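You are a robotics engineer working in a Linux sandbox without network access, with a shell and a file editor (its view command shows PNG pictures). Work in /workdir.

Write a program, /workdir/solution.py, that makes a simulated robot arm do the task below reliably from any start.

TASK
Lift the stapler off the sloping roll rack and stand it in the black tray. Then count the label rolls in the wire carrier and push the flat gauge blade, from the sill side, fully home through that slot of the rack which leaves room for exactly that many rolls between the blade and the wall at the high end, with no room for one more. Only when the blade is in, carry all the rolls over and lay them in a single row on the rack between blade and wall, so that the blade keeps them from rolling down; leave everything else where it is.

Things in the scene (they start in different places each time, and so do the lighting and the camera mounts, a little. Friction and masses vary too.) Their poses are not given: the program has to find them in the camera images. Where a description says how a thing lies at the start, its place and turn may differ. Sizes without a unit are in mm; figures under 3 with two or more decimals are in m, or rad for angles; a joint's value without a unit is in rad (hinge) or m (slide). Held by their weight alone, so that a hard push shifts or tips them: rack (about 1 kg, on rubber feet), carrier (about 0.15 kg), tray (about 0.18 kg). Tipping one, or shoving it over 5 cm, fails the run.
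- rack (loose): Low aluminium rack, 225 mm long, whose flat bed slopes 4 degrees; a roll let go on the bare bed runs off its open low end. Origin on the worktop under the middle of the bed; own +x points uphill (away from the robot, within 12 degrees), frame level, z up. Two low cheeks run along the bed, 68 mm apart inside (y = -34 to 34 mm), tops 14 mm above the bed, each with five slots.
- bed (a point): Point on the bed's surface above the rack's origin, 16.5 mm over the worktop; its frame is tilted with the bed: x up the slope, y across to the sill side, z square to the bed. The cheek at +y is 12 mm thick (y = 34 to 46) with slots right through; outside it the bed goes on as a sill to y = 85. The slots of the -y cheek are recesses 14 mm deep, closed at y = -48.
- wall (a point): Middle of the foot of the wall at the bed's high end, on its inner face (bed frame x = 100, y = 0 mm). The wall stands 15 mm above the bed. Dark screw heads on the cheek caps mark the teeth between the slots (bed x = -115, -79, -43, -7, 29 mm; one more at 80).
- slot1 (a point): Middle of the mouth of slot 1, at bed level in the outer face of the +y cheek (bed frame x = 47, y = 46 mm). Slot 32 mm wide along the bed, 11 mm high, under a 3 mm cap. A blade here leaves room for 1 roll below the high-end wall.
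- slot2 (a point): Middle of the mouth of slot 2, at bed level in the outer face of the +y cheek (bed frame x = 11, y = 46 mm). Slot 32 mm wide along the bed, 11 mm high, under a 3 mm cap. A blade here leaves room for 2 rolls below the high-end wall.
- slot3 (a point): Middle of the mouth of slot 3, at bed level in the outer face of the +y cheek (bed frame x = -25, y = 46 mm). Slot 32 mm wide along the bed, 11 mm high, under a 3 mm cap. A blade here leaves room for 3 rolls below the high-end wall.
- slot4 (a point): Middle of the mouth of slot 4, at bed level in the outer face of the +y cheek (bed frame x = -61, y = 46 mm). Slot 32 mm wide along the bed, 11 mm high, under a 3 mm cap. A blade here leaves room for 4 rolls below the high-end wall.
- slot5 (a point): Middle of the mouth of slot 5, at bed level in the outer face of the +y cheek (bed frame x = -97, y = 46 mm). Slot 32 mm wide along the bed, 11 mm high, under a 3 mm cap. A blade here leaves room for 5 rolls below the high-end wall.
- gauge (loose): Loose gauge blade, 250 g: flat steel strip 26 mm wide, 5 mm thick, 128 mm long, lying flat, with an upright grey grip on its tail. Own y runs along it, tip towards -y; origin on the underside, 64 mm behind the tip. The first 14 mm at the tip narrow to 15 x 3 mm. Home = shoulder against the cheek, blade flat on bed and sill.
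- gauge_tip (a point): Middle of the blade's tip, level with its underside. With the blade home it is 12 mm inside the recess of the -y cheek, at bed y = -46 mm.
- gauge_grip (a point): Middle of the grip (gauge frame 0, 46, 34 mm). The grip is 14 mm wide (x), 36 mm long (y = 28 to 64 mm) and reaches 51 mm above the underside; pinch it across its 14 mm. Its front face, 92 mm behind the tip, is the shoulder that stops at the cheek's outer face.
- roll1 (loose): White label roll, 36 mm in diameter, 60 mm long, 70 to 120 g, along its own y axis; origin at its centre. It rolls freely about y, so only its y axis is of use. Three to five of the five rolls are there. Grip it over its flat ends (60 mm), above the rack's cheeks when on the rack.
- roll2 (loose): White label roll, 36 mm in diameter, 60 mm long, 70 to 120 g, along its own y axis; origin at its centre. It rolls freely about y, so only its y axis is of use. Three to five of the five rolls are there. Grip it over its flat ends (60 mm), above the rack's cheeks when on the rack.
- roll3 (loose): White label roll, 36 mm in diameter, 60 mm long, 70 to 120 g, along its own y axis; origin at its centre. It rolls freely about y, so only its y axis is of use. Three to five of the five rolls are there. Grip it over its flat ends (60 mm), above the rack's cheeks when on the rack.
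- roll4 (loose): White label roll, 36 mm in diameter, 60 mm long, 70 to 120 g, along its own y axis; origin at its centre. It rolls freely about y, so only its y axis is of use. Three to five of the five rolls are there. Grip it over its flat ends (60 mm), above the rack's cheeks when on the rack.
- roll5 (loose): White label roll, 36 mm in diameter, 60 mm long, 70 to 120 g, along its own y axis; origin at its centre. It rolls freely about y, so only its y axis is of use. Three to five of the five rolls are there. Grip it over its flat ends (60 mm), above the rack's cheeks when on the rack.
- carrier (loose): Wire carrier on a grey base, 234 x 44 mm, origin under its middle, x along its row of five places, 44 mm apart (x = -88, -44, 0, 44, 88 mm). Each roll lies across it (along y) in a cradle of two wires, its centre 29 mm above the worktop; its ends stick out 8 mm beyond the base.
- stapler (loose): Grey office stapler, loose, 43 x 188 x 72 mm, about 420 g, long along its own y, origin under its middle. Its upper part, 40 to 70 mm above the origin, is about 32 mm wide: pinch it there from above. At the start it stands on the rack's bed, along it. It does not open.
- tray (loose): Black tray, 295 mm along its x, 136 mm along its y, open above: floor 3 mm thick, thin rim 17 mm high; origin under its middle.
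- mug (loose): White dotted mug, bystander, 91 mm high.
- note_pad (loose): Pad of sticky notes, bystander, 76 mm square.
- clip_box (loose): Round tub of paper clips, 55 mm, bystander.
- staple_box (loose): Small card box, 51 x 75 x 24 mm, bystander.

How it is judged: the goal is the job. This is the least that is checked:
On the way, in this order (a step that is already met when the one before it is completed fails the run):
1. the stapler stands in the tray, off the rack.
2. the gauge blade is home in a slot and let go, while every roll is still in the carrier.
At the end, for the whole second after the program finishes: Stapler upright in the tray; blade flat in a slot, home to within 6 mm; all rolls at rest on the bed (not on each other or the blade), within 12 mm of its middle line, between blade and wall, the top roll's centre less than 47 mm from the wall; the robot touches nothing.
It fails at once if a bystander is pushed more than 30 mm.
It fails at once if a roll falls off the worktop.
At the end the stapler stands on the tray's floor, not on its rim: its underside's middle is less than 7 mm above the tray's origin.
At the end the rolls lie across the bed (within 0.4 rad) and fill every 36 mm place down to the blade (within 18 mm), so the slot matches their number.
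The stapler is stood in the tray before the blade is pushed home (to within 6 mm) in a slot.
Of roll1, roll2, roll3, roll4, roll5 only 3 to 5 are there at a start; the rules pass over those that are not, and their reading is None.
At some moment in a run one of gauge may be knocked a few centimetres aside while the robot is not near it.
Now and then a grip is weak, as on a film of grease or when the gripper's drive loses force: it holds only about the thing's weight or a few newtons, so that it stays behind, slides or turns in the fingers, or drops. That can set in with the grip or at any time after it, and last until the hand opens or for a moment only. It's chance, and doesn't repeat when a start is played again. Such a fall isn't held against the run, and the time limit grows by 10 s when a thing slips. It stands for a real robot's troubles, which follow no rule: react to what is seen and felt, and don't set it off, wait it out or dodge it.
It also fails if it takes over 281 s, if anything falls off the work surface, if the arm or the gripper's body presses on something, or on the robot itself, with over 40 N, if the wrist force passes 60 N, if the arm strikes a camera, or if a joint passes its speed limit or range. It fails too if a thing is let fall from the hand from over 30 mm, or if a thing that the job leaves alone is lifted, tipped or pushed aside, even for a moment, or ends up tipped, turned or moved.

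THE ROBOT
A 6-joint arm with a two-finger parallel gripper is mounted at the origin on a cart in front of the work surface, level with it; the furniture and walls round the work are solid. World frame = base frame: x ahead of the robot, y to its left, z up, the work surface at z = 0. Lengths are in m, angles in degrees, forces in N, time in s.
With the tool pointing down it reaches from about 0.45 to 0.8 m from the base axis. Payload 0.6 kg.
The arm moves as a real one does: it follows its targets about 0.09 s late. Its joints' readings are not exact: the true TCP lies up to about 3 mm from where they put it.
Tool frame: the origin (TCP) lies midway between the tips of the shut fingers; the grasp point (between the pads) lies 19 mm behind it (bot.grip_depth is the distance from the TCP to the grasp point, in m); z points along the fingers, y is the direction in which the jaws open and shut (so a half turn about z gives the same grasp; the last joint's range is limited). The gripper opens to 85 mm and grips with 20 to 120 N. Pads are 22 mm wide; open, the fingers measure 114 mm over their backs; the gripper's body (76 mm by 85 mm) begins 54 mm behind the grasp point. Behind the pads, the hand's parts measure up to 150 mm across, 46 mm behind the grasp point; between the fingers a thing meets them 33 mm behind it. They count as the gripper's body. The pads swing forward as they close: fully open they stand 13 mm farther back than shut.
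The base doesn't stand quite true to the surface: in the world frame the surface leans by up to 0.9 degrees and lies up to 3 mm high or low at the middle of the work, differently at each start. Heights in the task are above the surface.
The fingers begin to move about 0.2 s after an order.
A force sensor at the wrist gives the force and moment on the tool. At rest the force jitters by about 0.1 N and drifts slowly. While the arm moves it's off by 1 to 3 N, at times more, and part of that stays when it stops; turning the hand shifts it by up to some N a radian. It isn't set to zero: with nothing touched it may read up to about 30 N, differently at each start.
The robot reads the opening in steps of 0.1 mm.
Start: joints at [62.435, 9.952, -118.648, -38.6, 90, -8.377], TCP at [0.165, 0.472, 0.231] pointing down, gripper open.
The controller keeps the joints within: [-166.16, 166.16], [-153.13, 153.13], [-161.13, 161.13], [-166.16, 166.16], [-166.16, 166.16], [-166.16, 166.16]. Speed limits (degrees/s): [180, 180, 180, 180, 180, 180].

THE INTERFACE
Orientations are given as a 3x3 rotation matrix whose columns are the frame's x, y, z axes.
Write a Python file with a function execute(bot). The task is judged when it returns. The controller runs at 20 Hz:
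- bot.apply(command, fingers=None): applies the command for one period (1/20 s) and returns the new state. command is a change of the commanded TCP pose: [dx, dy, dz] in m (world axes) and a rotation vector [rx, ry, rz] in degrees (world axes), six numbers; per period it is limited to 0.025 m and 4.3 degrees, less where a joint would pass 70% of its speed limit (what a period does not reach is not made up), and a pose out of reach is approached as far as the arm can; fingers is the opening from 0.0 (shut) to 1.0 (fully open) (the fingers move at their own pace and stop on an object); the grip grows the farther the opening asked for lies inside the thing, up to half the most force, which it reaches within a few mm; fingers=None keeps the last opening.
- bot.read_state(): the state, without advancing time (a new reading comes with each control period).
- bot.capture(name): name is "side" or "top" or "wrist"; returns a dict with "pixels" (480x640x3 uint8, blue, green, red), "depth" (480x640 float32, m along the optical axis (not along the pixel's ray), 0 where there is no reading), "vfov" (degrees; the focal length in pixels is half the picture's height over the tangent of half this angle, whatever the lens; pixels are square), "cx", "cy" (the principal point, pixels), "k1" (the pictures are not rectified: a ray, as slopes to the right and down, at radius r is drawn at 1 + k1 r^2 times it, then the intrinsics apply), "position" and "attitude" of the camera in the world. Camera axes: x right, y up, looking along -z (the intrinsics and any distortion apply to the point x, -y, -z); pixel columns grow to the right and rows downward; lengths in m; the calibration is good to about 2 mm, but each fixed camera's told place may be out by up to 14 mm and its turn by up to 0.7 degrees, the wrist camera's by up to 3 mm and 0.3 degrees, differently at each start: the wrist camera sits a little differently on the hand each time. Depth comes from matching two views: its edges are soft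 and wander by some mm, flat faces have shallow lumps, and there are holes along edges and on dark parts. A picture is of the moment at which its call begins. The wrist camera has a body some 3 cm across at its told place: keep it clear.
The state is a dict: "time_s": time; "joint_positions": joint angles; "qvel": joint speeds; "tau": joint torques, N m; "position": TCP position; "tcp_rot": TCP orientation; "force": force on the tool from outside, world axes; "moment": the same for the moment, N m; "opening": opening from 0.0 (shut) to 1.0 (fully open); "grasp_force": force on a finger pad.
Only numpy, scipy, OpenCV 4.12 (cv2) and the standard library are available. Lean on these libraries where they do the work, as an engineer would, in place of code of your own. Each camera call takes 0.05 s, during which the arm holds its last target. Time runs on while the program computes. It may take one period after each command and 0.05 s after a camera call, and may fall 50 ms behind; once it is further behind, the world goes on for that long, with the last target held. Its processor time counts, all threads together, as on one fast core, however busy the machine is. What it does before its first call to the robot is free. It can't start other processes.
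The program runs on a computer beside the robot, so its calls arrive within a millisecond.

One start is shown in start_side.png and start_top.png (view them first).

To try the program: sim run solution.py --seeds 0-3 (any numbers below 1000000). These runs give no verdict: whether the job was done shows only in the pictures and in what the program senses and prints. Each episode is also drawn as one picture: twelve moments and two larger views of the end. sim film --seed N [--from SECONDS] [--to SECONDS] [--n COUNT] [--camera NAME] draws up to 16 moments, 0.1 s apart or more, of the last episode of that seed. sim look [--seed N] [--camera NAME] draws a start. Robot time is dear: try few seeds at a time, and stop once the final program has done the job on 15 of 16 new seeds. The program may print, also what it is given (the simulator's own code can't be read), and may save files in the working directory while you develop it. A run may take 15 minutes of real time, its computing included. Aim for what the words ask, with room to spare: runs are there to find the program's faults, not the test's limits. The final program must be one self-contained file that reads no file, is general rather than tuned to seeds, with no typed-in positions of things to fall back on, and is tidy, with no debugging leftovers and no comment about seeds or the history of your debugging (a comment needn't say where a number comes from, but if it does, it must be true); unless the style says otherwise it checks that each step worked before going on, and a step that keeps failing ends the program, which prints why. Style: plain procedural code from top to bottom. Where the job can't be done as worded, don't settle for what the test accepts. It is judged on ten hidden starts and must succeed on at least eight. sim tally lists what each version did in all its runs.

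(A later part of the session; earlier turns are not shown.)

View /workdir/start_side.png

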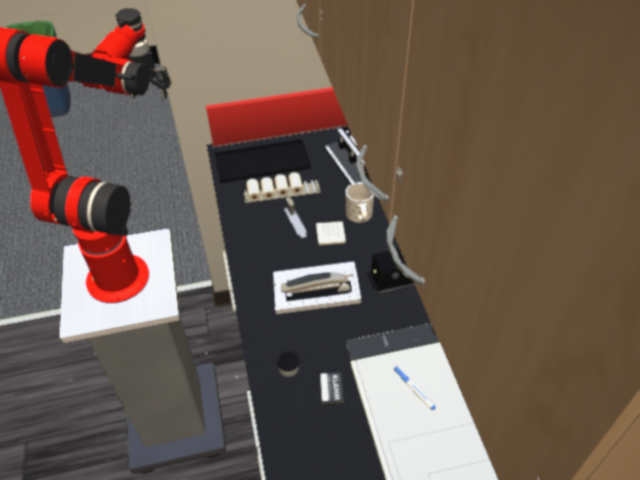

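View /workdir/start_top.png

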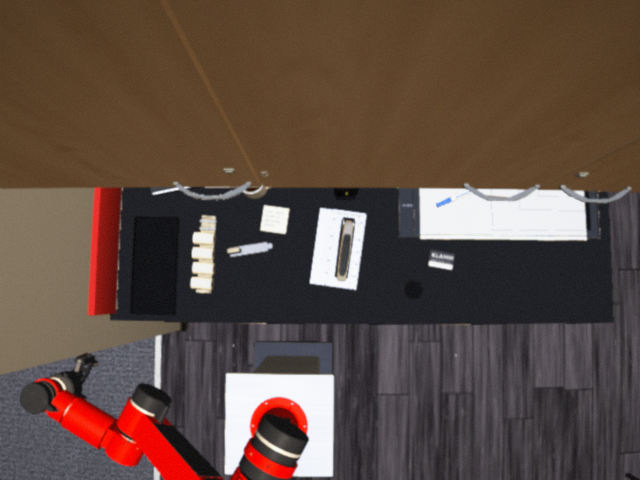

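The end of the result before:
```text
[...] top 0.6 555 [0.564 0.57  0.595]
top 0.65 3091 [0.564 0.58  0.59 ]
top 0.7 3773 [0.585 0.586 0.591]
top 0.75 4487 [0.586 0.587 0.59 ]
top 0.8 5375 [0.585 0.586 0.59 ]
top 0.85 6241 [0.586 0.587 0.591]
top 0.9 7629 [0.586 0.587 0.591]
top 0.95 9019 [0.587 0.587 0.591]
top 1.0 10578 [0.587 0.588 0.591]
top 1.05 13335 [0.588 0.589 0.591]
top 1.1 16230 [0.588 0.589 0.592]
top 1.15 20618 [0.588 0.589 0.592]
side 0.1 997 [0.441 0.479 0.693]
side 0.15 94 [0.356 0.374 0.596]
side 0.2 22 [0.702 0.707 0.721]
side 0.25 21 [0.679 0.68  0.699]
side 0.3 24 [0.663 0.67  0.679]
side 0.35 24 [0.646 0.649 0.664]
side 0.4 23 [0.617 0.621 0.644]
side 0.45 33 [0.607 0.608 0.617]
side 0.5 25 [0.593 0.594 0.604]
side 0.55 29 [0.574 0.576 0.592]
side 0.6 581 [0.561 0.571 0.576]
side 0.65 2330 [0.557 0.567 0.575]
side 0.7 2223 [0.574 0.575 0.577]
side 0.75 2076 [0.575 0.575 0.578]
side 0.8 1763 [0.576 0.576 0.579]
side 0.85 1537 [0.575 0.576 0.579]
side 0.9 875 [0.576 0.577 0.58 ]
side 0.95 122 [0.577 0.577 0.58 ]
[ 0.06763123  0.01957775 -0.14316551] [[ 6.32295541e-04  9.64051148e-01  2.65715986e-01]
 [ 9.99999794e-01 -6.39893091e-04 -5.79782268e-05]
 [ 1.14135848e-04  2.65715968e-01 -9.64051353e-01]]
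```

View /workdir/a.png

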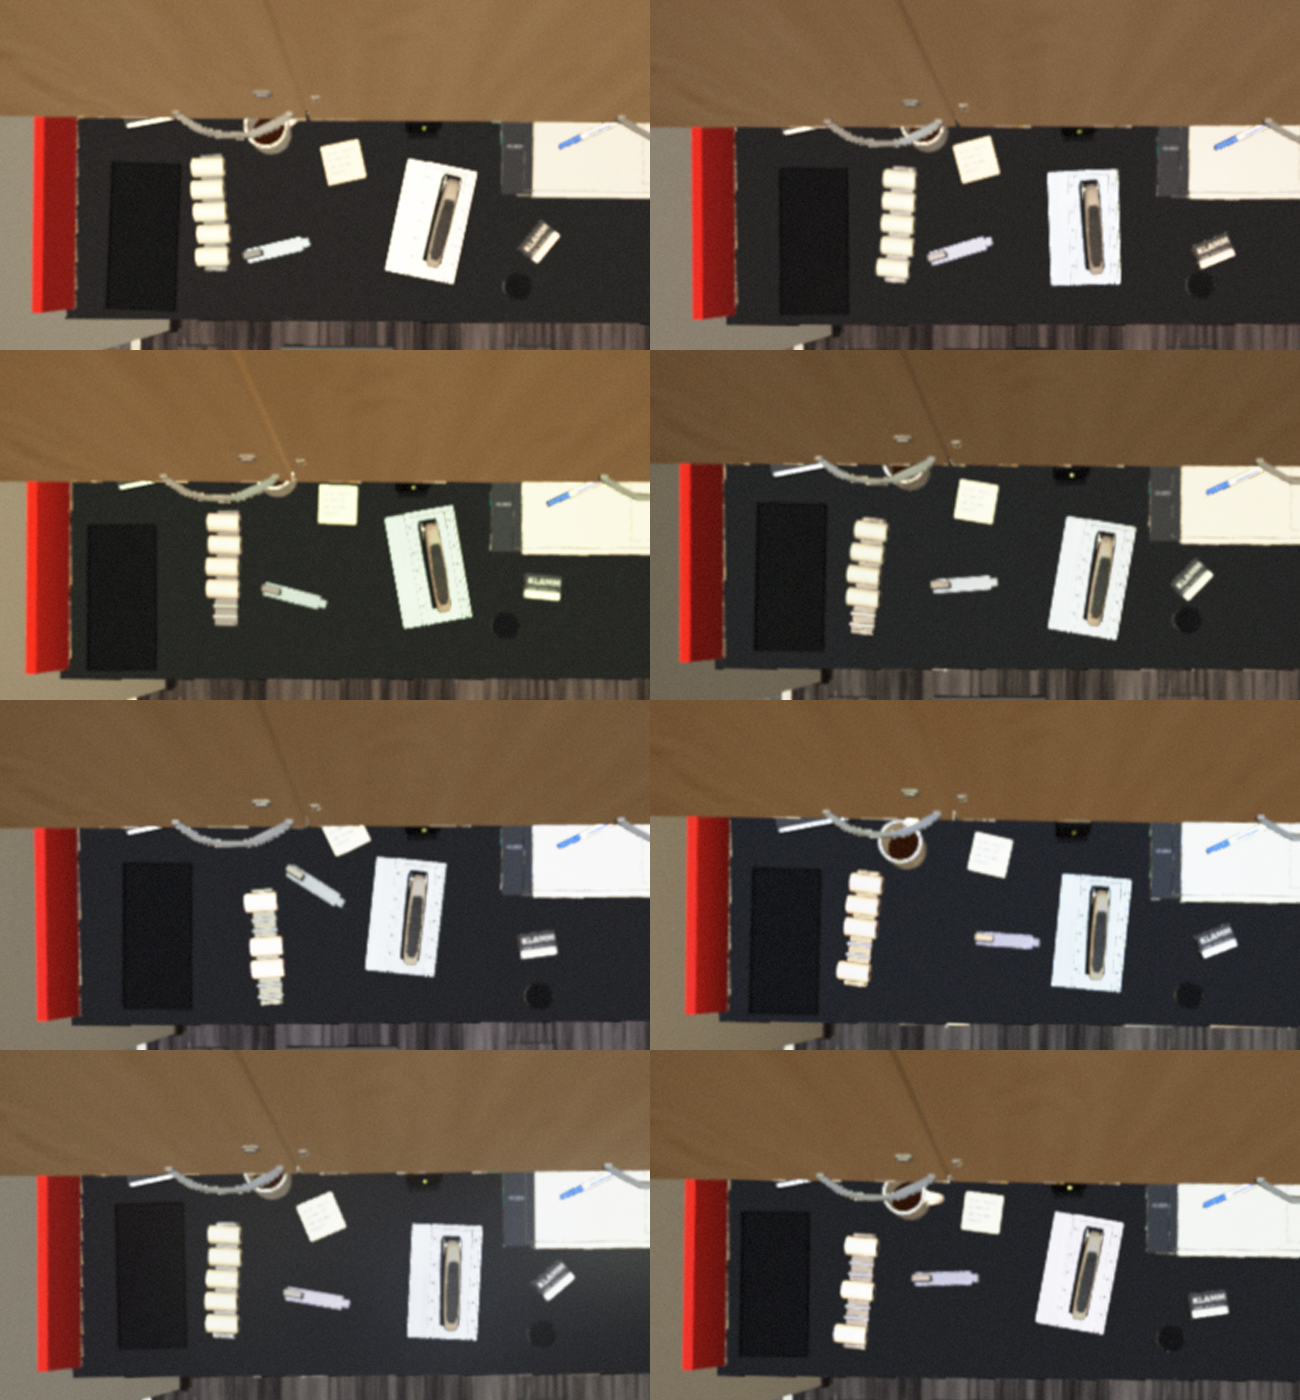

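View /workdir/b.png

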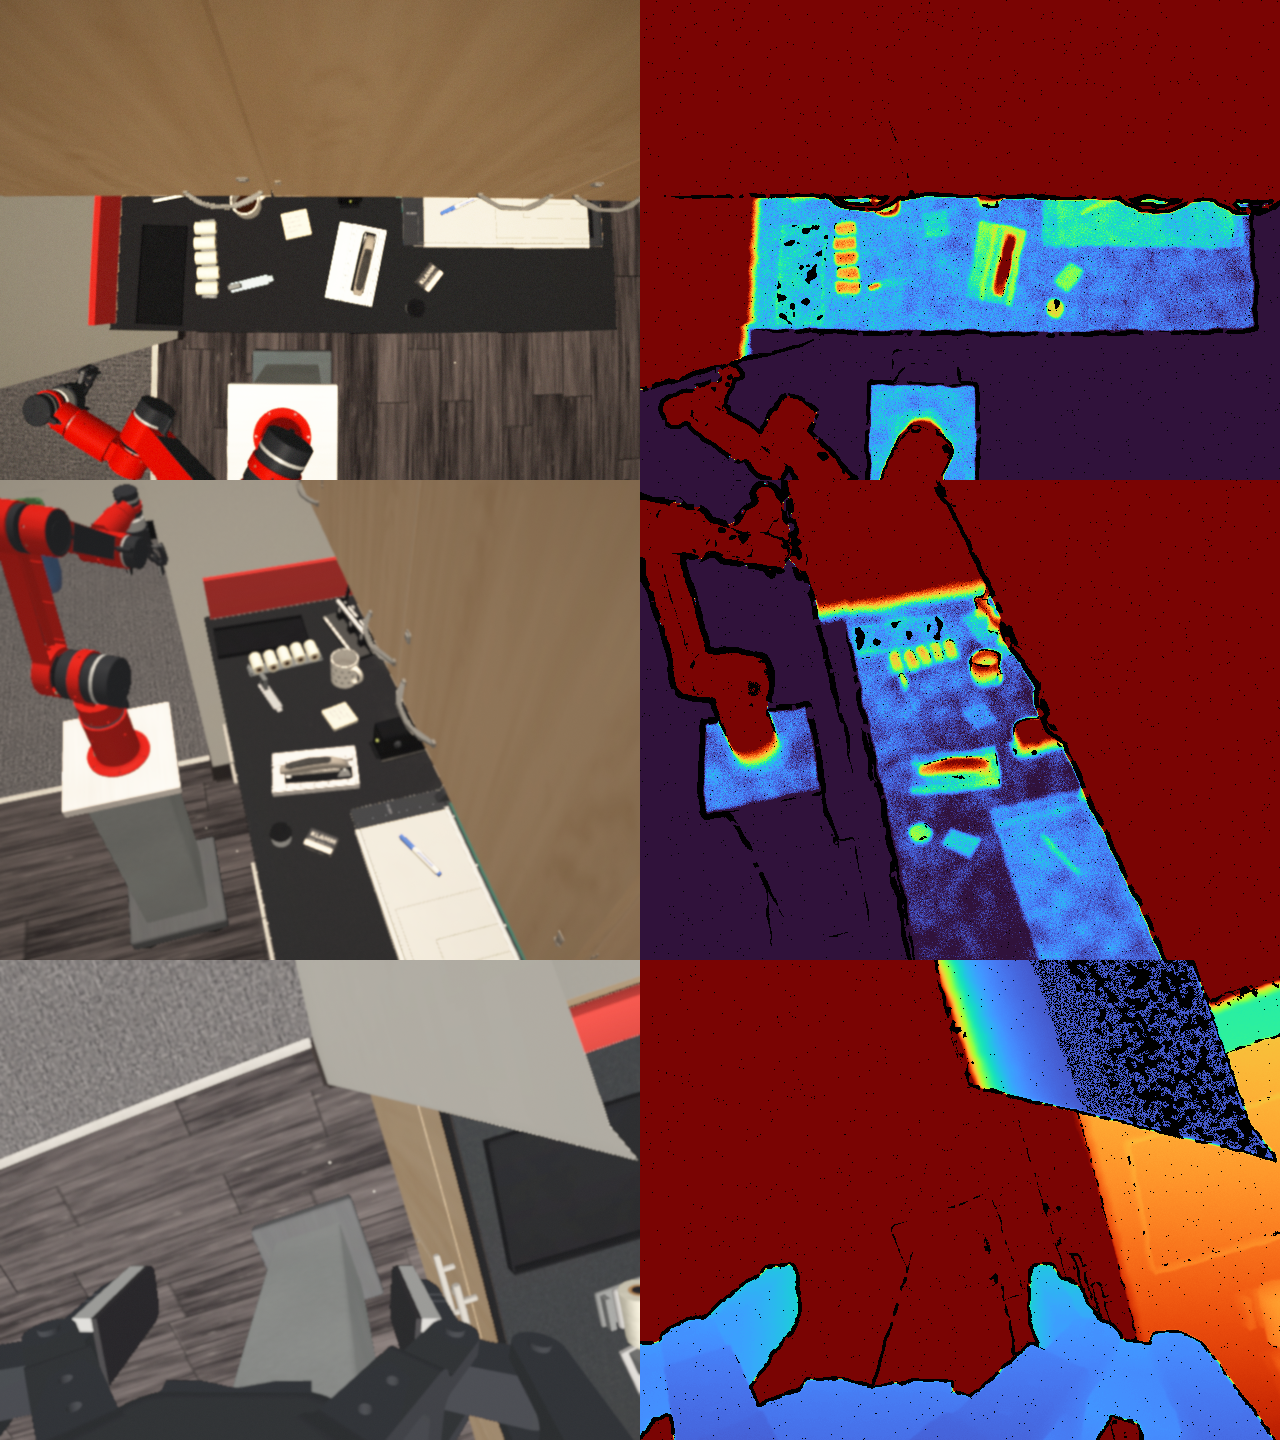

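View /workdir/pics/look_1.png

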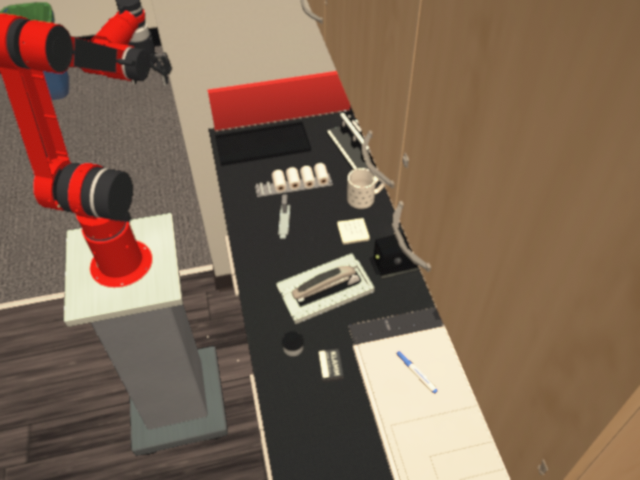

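```bash
cd /workdir; cat > v.py <<'E'
from lib import *
fs=sorted(glob.glob('data/d0_*'))
d=pickle.load(open(fs[0],'rb'))
Ps=[];Cs=[]
for n in ('top','side','wrist'):
    P=cloud(d[n]).reshape(-1,3); C=d[n]['pixels'].reshape(-1,3); m=~np.isnan(P[:,0]); Ps.append(P[m]);Cs.append(C[m])
P=np.vstack(Ps);C=np.vstack(Cs)
def draw(a,b,m,ra,rb,order):
    res=0.002
    im=np.full((int((rb[1]-rb[0])/res),int((ra[1]-ra[0])/res),3),255,np.uint8)
    for t in np.arange(-2,2,0.1):
        u=int((t-ra[0])/res);v=int((rb[1]-t)/res)
        cv2.line(im,(u,0),(u,2000),(220,200,200));cv2.line(im,(0,v),(2000,v),(220,200,200))
        cv2.putText(im,'%.1f'%t,(u,10),0,0.35,(0,0,0));cv2.putText(im,'%.1f'%t,(0,v),0,0.35,(0,0,0))
    u=((a-ra[0])/res).astype(int);v=((rb[1]-b)/res).astype(int)
    m=m&(u>=0)&(v>=0)&(u<im.shape[1])&(v<im.shape[0]); i=np.where(m)[0]; i=i[np.argsort(order[i])]
    im[v[i],u[i]]=C[i]
    return im
A=draw(P[:,0],P[:,1],(P[:,2]>-0.02),(-0.3,1.0),(-0.5,0.9),P[:,2])
r=P[:,0]*np.cos(np.radians(62.4))+P[:,1]*np.sin(np.radians(62.4))
B=draw(r,P[:,2],(P[:,0]<0.3)&(P[:,1]<0.6),(-0.3,1.0),(-0.1,1.3),-P[:,1])
Cc=draw(P[:,0],P[:,2],(abs(P[:,1])<0.45)&(P[:,0]>0.3),(-0.3,1.0),(-0.1,1.3),-P[:,1])
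D=draw(P[:,1],P[:,2],(P[:,0]>0.2)&(P[:,0]<0.55),(-0.3,1.0),(-0.1,1.3),-P[:,0])
cv2.imwrite('a.png',np.vstack([np.hstack([A,B]),np.hstack([Cc,D])]))
E
python3 v.py
```

View /workdir/a.png

```text
Traceback (most recent call last):
  File "/workdir/v.py", line 24, in <module>
    cv2.imwrite('a.png',np.vstack([np.hstack([A,B]),np.hstack([Cc,D])]))
                                   ~~~~~~~~~^^^^^^^
ValueError: all the input array dimensions except for the concatenation axis must match exactly, but along dimension 0, the array at index 0 has size 699 and the array at index 1 has size 700
```

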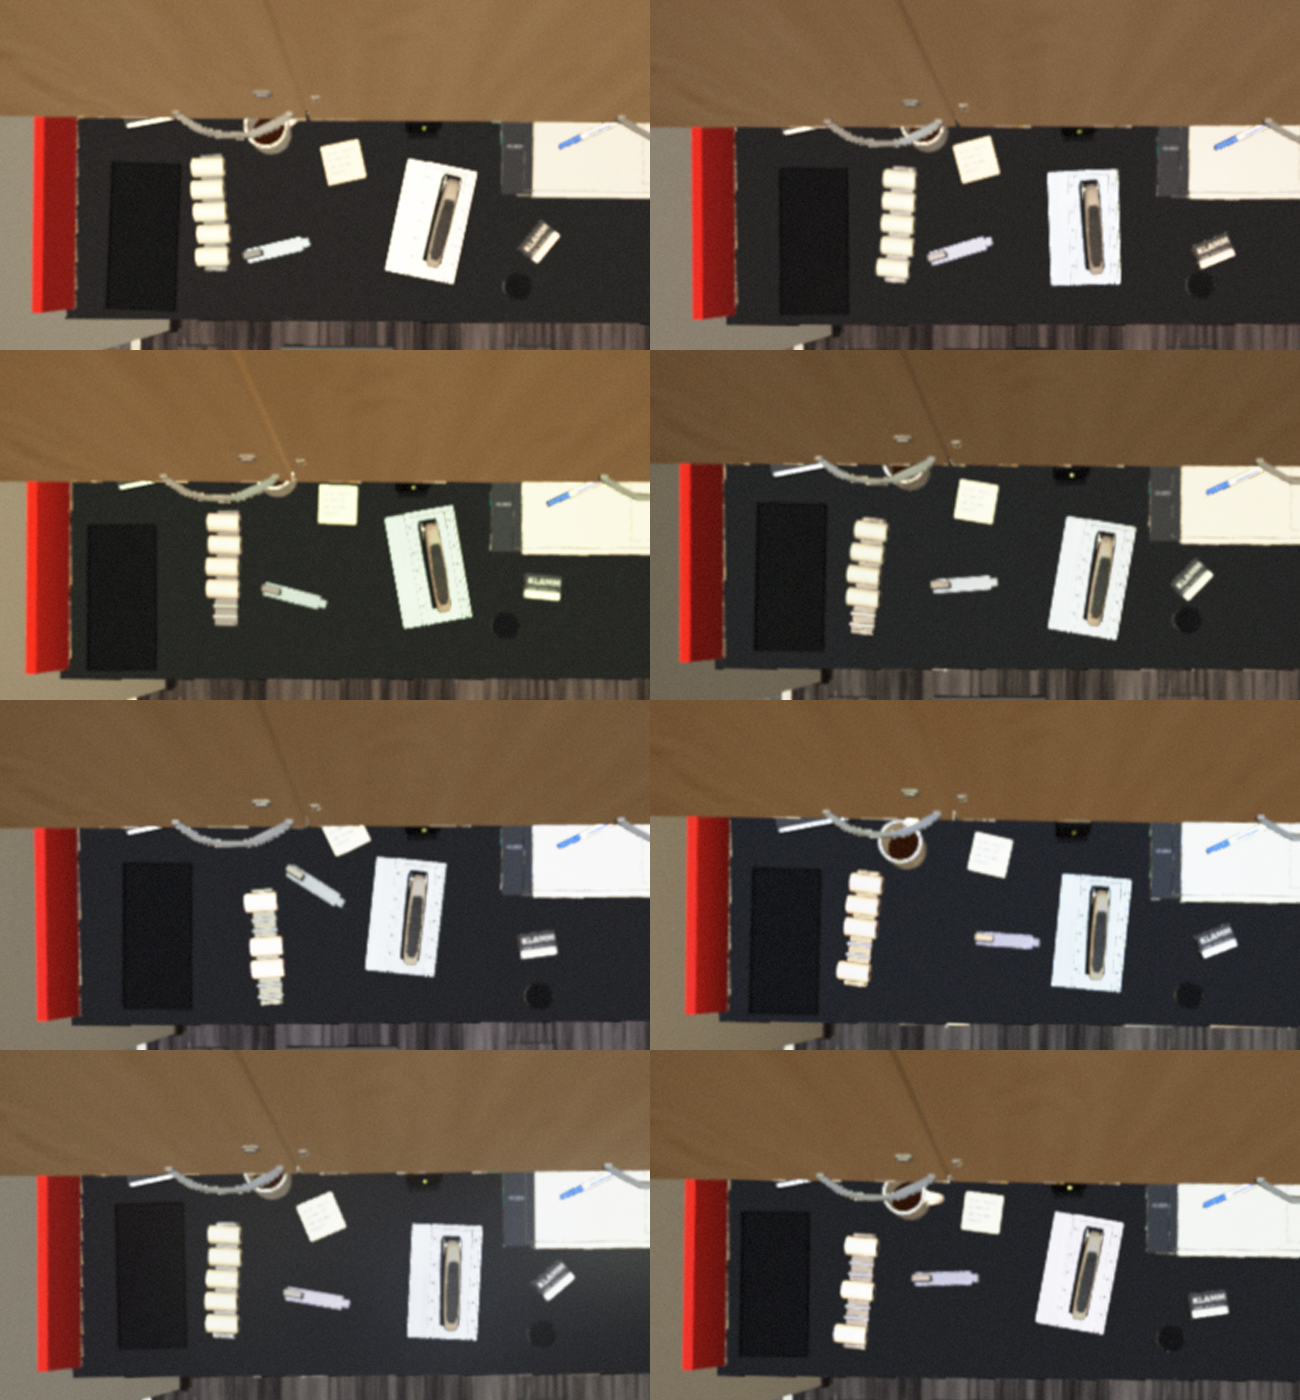

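```bash
cd /workdir; sed -i 's|np.full((int((rb\[1\]-rb\[0\])/res),int((ra\[1\]-ra\[0\])/res),3)|np.full((700,650,3)|' v.py; python3 v.py
```

View /workdir/a.png

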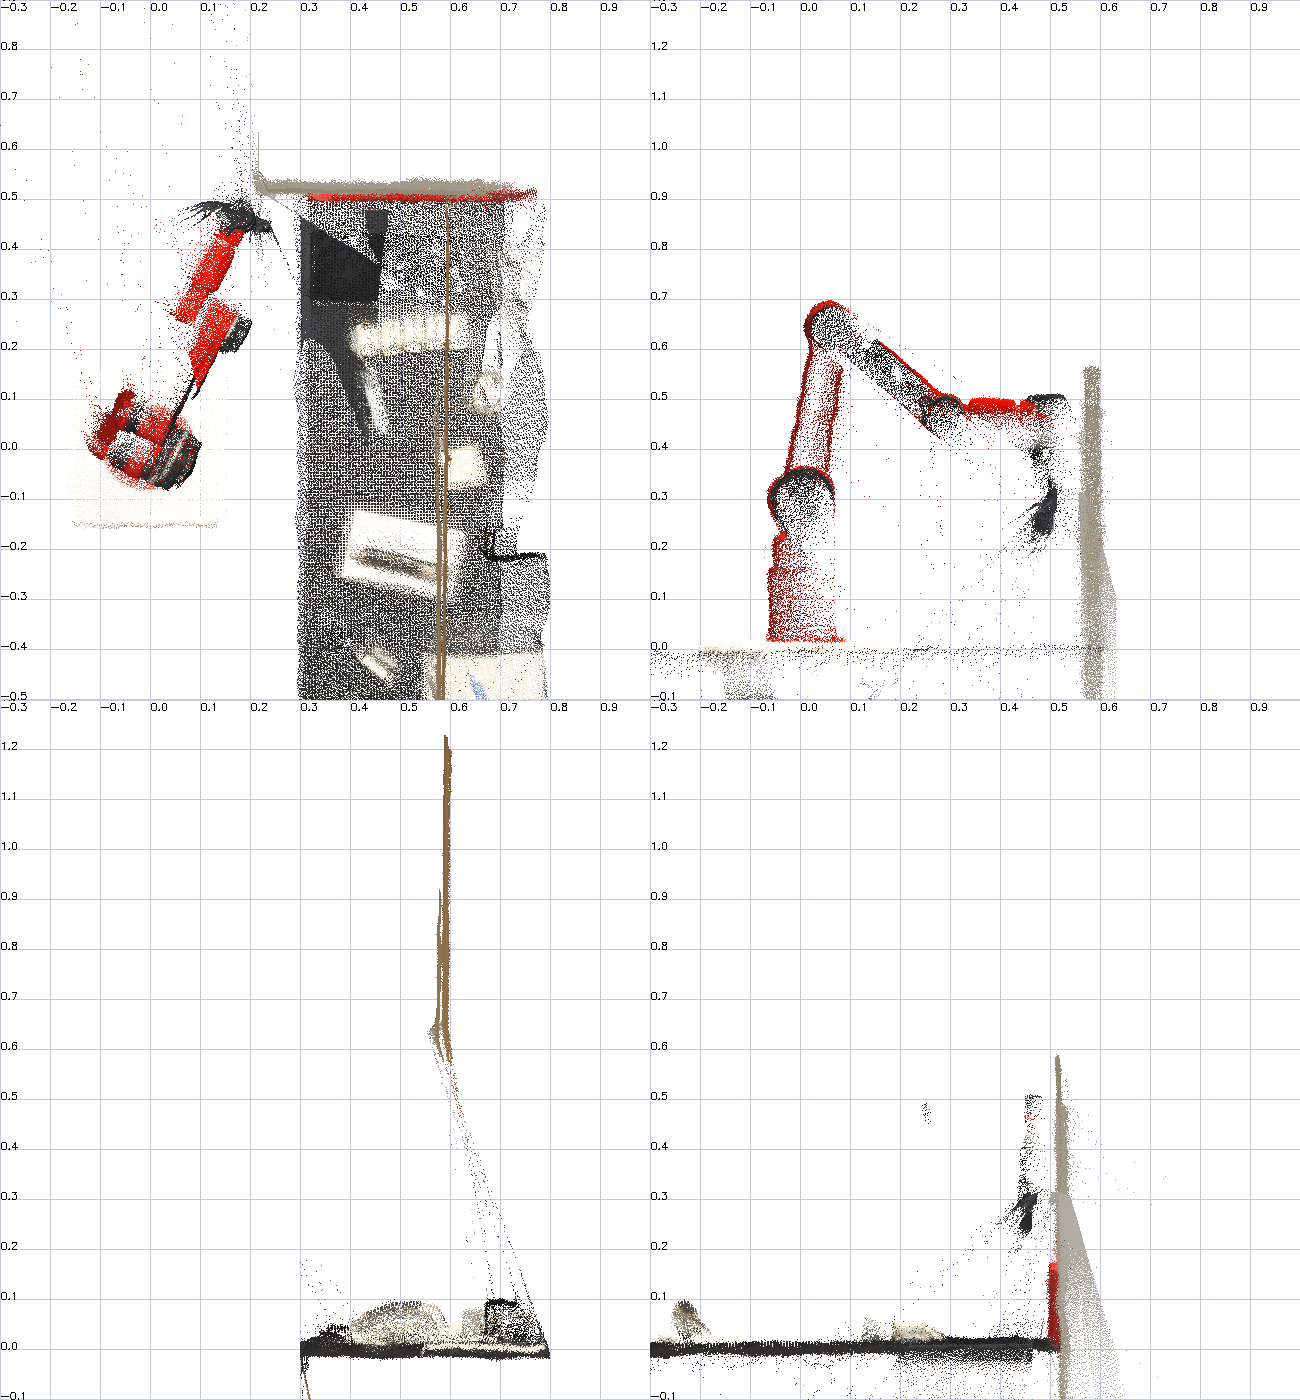

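```bash
cd /workdir; cat > survey.py <<'E'
import numpy as np, pickle, time
from scipy.spatial.transform import Rotation as Rot
def down(yaw):
    c,s=np.cos(np.radians(yaw)),np.sin(np.radians(yaw))
    return np.array([[c,s,0],[s,-c,0],[0,0,-1.]])
def execute(bot):
    s=bot.read_state(); cmd=[s['position'].copy(),s['tcp_rot'].copy()]
    log=[];D={}
    def move(p,R,v=0.25,w=50,f=None):
        dp=np.array(p)-cmd[0]; rv=Rot.from_matrix(R@cmd[1].T).as_rotvec(degrees=True)
        n=int(np.ceil(20*1.57*max(np.linalg.norm(dp)/v,np.linalg.norm(rv)/w,0.2)))
        u=np.diff((1-np.cos(np.linspace(0,np.pi,n+1)))/2)
        for k in u:
            s=bot.apply(np.r_[dp*k,rv*k],f); cmd[0]=cmd[0]+dp*k; log.append((cmd[0].copy(),s))
        cmd[1]=R
        for i in range(12):
            s=bot.apply(np.zeros(6),f); log.append((cmd[0].copy(),s))
        print(np.round(p,3),'err',((s['position']-p)*1000).round(1),Rot.from_matrix(s['tcp_rot']@R.T).as_rotvec(degrees=True).round(2),s['joint_positions'].round(0),s['force'].round(1),round(s['time_s'],1))
    def snap(n):
        D[n]=bot.capture('wrist'); D[n]['s']=bot.read_state()
    D['top']=bot.capture('top');D['side']=bot.capture('side')
    move([0.18,0.41,0.23],cmd[1])
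    move([0.33,0.33,0.22],down(10))
    move([0.44,0.37,0.22],down(0)); snap('tray')
    move([0.48,0.22,0.16],down(0)); snap('carrier')
    move([0.48,0.08,0.16],down(0)); snap('gauge')
    move([0.48,-0.2,0.16],down(0)); snap('rack')
    move([0.48,-0.17,0.12],down(-90)); snap('rack90')
    move([0.48,-0.17,0.12],down(-90),f=0.7); snap('f7')
    move([0.48,-0.17,0.12],down(-90),f=0.17); snap('f2')
    move([0.48,-0.17,0.12],down(-90),f=0); snap('f0')
    move([0.48,0.12,0.12],down(-90),f=1); snap('gauge90')
    move([0.39,-0.03,0.12],down(-90),f=1)
    D['top2']=bot.capture('top');D['side2']=bot.capture('side')
    D['log']=log
    pickle.dump(D,open('data/s_%d.pkl'%(time.time()*1000),'wb'))
E
sim run survey.py --seeds 0-2; cat > v.py <<'E'
from lib import *
fs=sorted(glob.glob('data/s_*'))
d=pickle.load(open(fs[0],'rb'))
r=lambda ns:np.vstack([np.hstack([d[n]['pixels'],zcol(cloud(d[n])[...,2])]) for n in ns])
cv2.imwrite('a.png',r(['tray','carrier','gauge']));cv2.imwrite('b.png',r(['rack','rack90','gauge90']))
cv2.imwrite('c.png',np.vstack([np.hstack([d[n]['pixels'] for n in ns]) for ns in (('f7','f2'),('f0','side2'))]))
E
python3 v.py
```

View /workdir/a.png

View /workdir/b.png

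View /workdir/c.png

```text
seed 0: ran (22.85 s)
  peaks (forces smoothed over 0.04 s; joint_speed as a share of its limit): {'wrist_N': 1.7, 'joint_speed': 0.29}
  printed:
    [0.18 0.41 0.23] err [2.3 4.5 7.2] [ 0.93 -0.48 -0.01] [  57.    2. -126.  -38.   90.  -14.] [  4.3   8.5 -14.6] 1.1
    [0.33 0.33 0.22] err [2.4 4.8 7.9] [ 0.03 -1.15  0.  ] [  37.    6. -125.  -42.   89.   27.] [  4.9   8.  -14.5] 3.6
    [0.44 0.37 0.22] err [2.6 4.6 7.7] [-0.18 -1.13 -0.02] [  33.   21. -104.  -36.   89.   33.] [  4.8   7.9 -14.4] 5.0
    [0.48 0.22 0.16] err [2.5 4.8 8. ] [-0.16 -1.15  0.  ] [  17.   22. -119.  -53.   89.   17.] [  5.    7.9 -14.4] 6.7
    [0.48 0.08 0.16] err [2.6 4.8 8. ] [-0.16 -1.16  0.  ] [   2.   18. -128.  -56.   90.    2.] [  5.1   7.8 -14.3] 8.2
    [ 0.48 -0.2   0.16] err [2.6 5.  7.9] [-0.17 -1.15  0.02] [ -30.   21. -122.  -54.   90.  -30.] [  5.3   7.9 -14.5] 10.7
    [ 0.48 -0.17  0.12] err [2.5 4.8 7.8] [-1.14  0.17 -0.  ] [ -27.   26. -125.  -62.   89.   63.] [  4.4   6.9 -14.5] 14.2
    [ 0.48 -0.17  0.12] err [2.5 4.8 7.8] [-1.14  0.17 -0.  ] [ -27.   26. -125.  -62.   89.   63.] [  4.1   6.6 -14.5] 15.2
    [ 0.48 -0.17  0.12] err [2.5 4.8 7.8] [-1.14  0.17 -0.  ] [ -27.   26. -125.  -62.   89.   63.] [  4.3   6.7 -14.6] 16.2
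    [ 0.48 -0.17  0.12] err [2.5 4.8 7.8] [-1.14  0.17 -0.  ] [ -27.   26. -125.  -62.   89.   63.] [  4.4   6.6 -14.4] 17.2
    [0.48 0.12 0.12] err [2.5 4.6 7.9] [-1.15  0.17 -0.02] [   7.   25. -127.  -62.   89.   97.] [  4.4   7.  -14.9] 19.7
    [ 0.39 -0.03  0.12] err [2.7 4.8 8.1] [-1.15  0.12  0.  ] [ -14.   16. -148.  -74.   89.   76.] [  4.5   7.  -14.4] 21.4
seed 1: ran (22.85 s)
  peaks (forces smoothed over 0.04 s; joint_speed as a share of its limit): {'wrist_N': 1.65, 'joint_speed': 0.29}
  printed:
    [0.18 0.41 0.23] err [0.8 1.4 3.8] [ 0.53 -0.27 -0.01] [  57.    2. -127.  -39.   90.  -14.] [ 1.2 -8.  -3.7] 1.1
    [0.33 0.33 0.22] err [0.8 1.4 4. ] [ 0.02 -0.64 -0.  ] [  36.    6. -126.  -42.   90.   26.] [ 0.6 -7.9 -3.8] 3.6
    [0.44 0.37 0.22] err [0.9 1.2 3.9] [-0.1  -0.62 -0.02] [  33.   21. -105.  -37.   90.   33.] [ 0.5 -8.2 -3.6] 5.0
    [0.48 0.22 0.16] err [0.8 1.5 4.1] [-0.09 -0.64 -0.  ] [  17.   23. -119.  -53.   90.   17.] [ 0.6 -8.  -3.7] 6.7
    [0.48 0.08 0.16] err [0.9 1.4 4.1] [-0.08 -0.64 -0.  ] [   1.   18. -128.  -56.   90.    1.] [ 0.8 -8.1 -3.7] 8.2
    [ 0.48 -0.2   0.16] err [0.9 1.6 4.1] [-0.09 -0.64  0.02] [ -31.   22. -121.  -54.   90.  -31.] [ 0.8 -7.9 -3.4] 10.7
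    [ 0.48 -0.17  0.12] err [0.8 1.4 4. ] [-0.63  0.09 -0.01] [ -27.   27. -125.  -62.   89.   63.] [ 0.7 -7.1 -3.8] 14.2
    [ 0.48 -0.17  0.12] err [0.8 1.4 4. ] [-0.63  0.1  -0.01] [ -27.   27. -125.  -62.   89.   63.] [ 0.7 -7.3 -3.7] 15.2
    [ 0.48 -0.17  0.12] err [0.8 1.4 4. ] [-0.63  0.09 -0.01] [ -27.   27. -125.  -62.   89.   63.] [ 0.3 -7.3 -3.8] 16.2
    [ 0.48 -0.17  0.12] err [0.8 1.4 4. ] [-0.63  0.09 -0.01] [ -27.   27. -125.  -62.   89.   63.] [ 0.6 -7.4 -3.7] 17.2
    [0.48 0.12 0.12] err [0.8 1.3 4. ] [-0.64  0.09 -0.02] [   6.   26. -128.  -63.   89.   96.] [ 0.7 -7.5 -3.6] 19.7
    [ 0.39 -0.03  0.12] err [1.  1.4 4.3] [-0.64  0.05 -0.  ] [ -14.   17. -148.  -75.   89.   76.] [ 0.6 -7.1 -3.6] 21.4
seed 2: ran (22.85 s)
  peaks (forces smoothed over 0.04 s; joint_speed as a share of its limit): {'wrist_N': 1.66, 'joint_speed': 0.29}
  printed:
    [0.18 0.41 0.23] err [2.2 4.3 4.8] [ 0.7  -0.36 -0.  ] [  57.    2. -127.  -39.   90.  -14.] [ -0.2  -3.2 -12.1] 1.1
    [0.33 0.33 0.22] err [2.3 4.5 5. ] [ 0.03 -0.82  0.  ] [  37.    6. -125.  -42.   90.   27.] [ -0.5  -3.4 -12.3] 3.6
    [0.44 0.37 0.22] err [2.4 4.3 4.9] [-0.13 -0.8  -0.02] [  33.   22. -104.  -36.   89.   33.] [ -0.5  -3.1 -12.4] 5.0
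    [0.48 0.22 0.16] err [2.4 4.5 5.1] [-0.11 -0.82  0.01] [  17.   23. -119.  -53.   90.   17.] [ -0.4  -3.4 -12.2] 6.7
    [0.48 0.08 0.16] err [2.4 4.5 5.1] [-0.11 -0.83  0.  ] [   1.   18. -128.  -56.   90.    1.] [ -0.6  -3.2 -12.2] 8.2
    [ 0.48 -0.2   0.16] err [2.4 4.6 5.1] [-0.12 -0.83  0.02] [ -30.   21. -121.  -54.   90.  -30.] [ -0.2  -3.1 -12.3] 10.7
    [ 0.48 -0.17  0.12] err [2.3 4.4 5. ] [-0.81  0.12 -0.  ] [ -27.   27. -125.  -62.   89.   63.] [ -0.5  -3.2 -12.4] 14.2
    [ 0.48 -0.17  0.12] err [2.3 4.4 5. ] [-0.81  0.12 -0.  ] [ -27.   27. -125.  -62.   89.   63.] [ -0.5  -2.9 -12.3] 15.2
    [ 0.48 -0.17  0.12] err [2.3 4.4 5. ] [-0.81  0.12 -0.  ] [ -27.   27. -125.  -62.   89.   63.] [ -0.8  -2.8 -12. ] 16.2
    [ 0.48 -0.17  0.12] err [2.3 4.4 5. ] [-0.81  0.12 -0.  ] [ -27.   27. -125.  -62.   89.   63.] [ -0.4  -3.1 -12.2] 17.2
    [0.48 0.12 0.12] err [2.3 4.2 5. ] [-0.83  0.12 -0.02] [   6.   26. -127.  -63.   89.   96.] [ -0.6  -3.1 -12.4] 19.7
    [ 0.39 -0.03  0.12] err [2.5 4.5 5.3] [-0.82  0.08  0.01] [ -14.   16. -148.  -75.   89.   76.] [ -0.8  -3.1 -12.2] 21.4
seed 0 drawn, picture: /workdir/pics/film_11_0.png
seed 1 drawn, picture: /workdir/pics/film_11_1.png
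seed 2 drawn, picture: /workdir/pics/film_11_2.png
3 run
```

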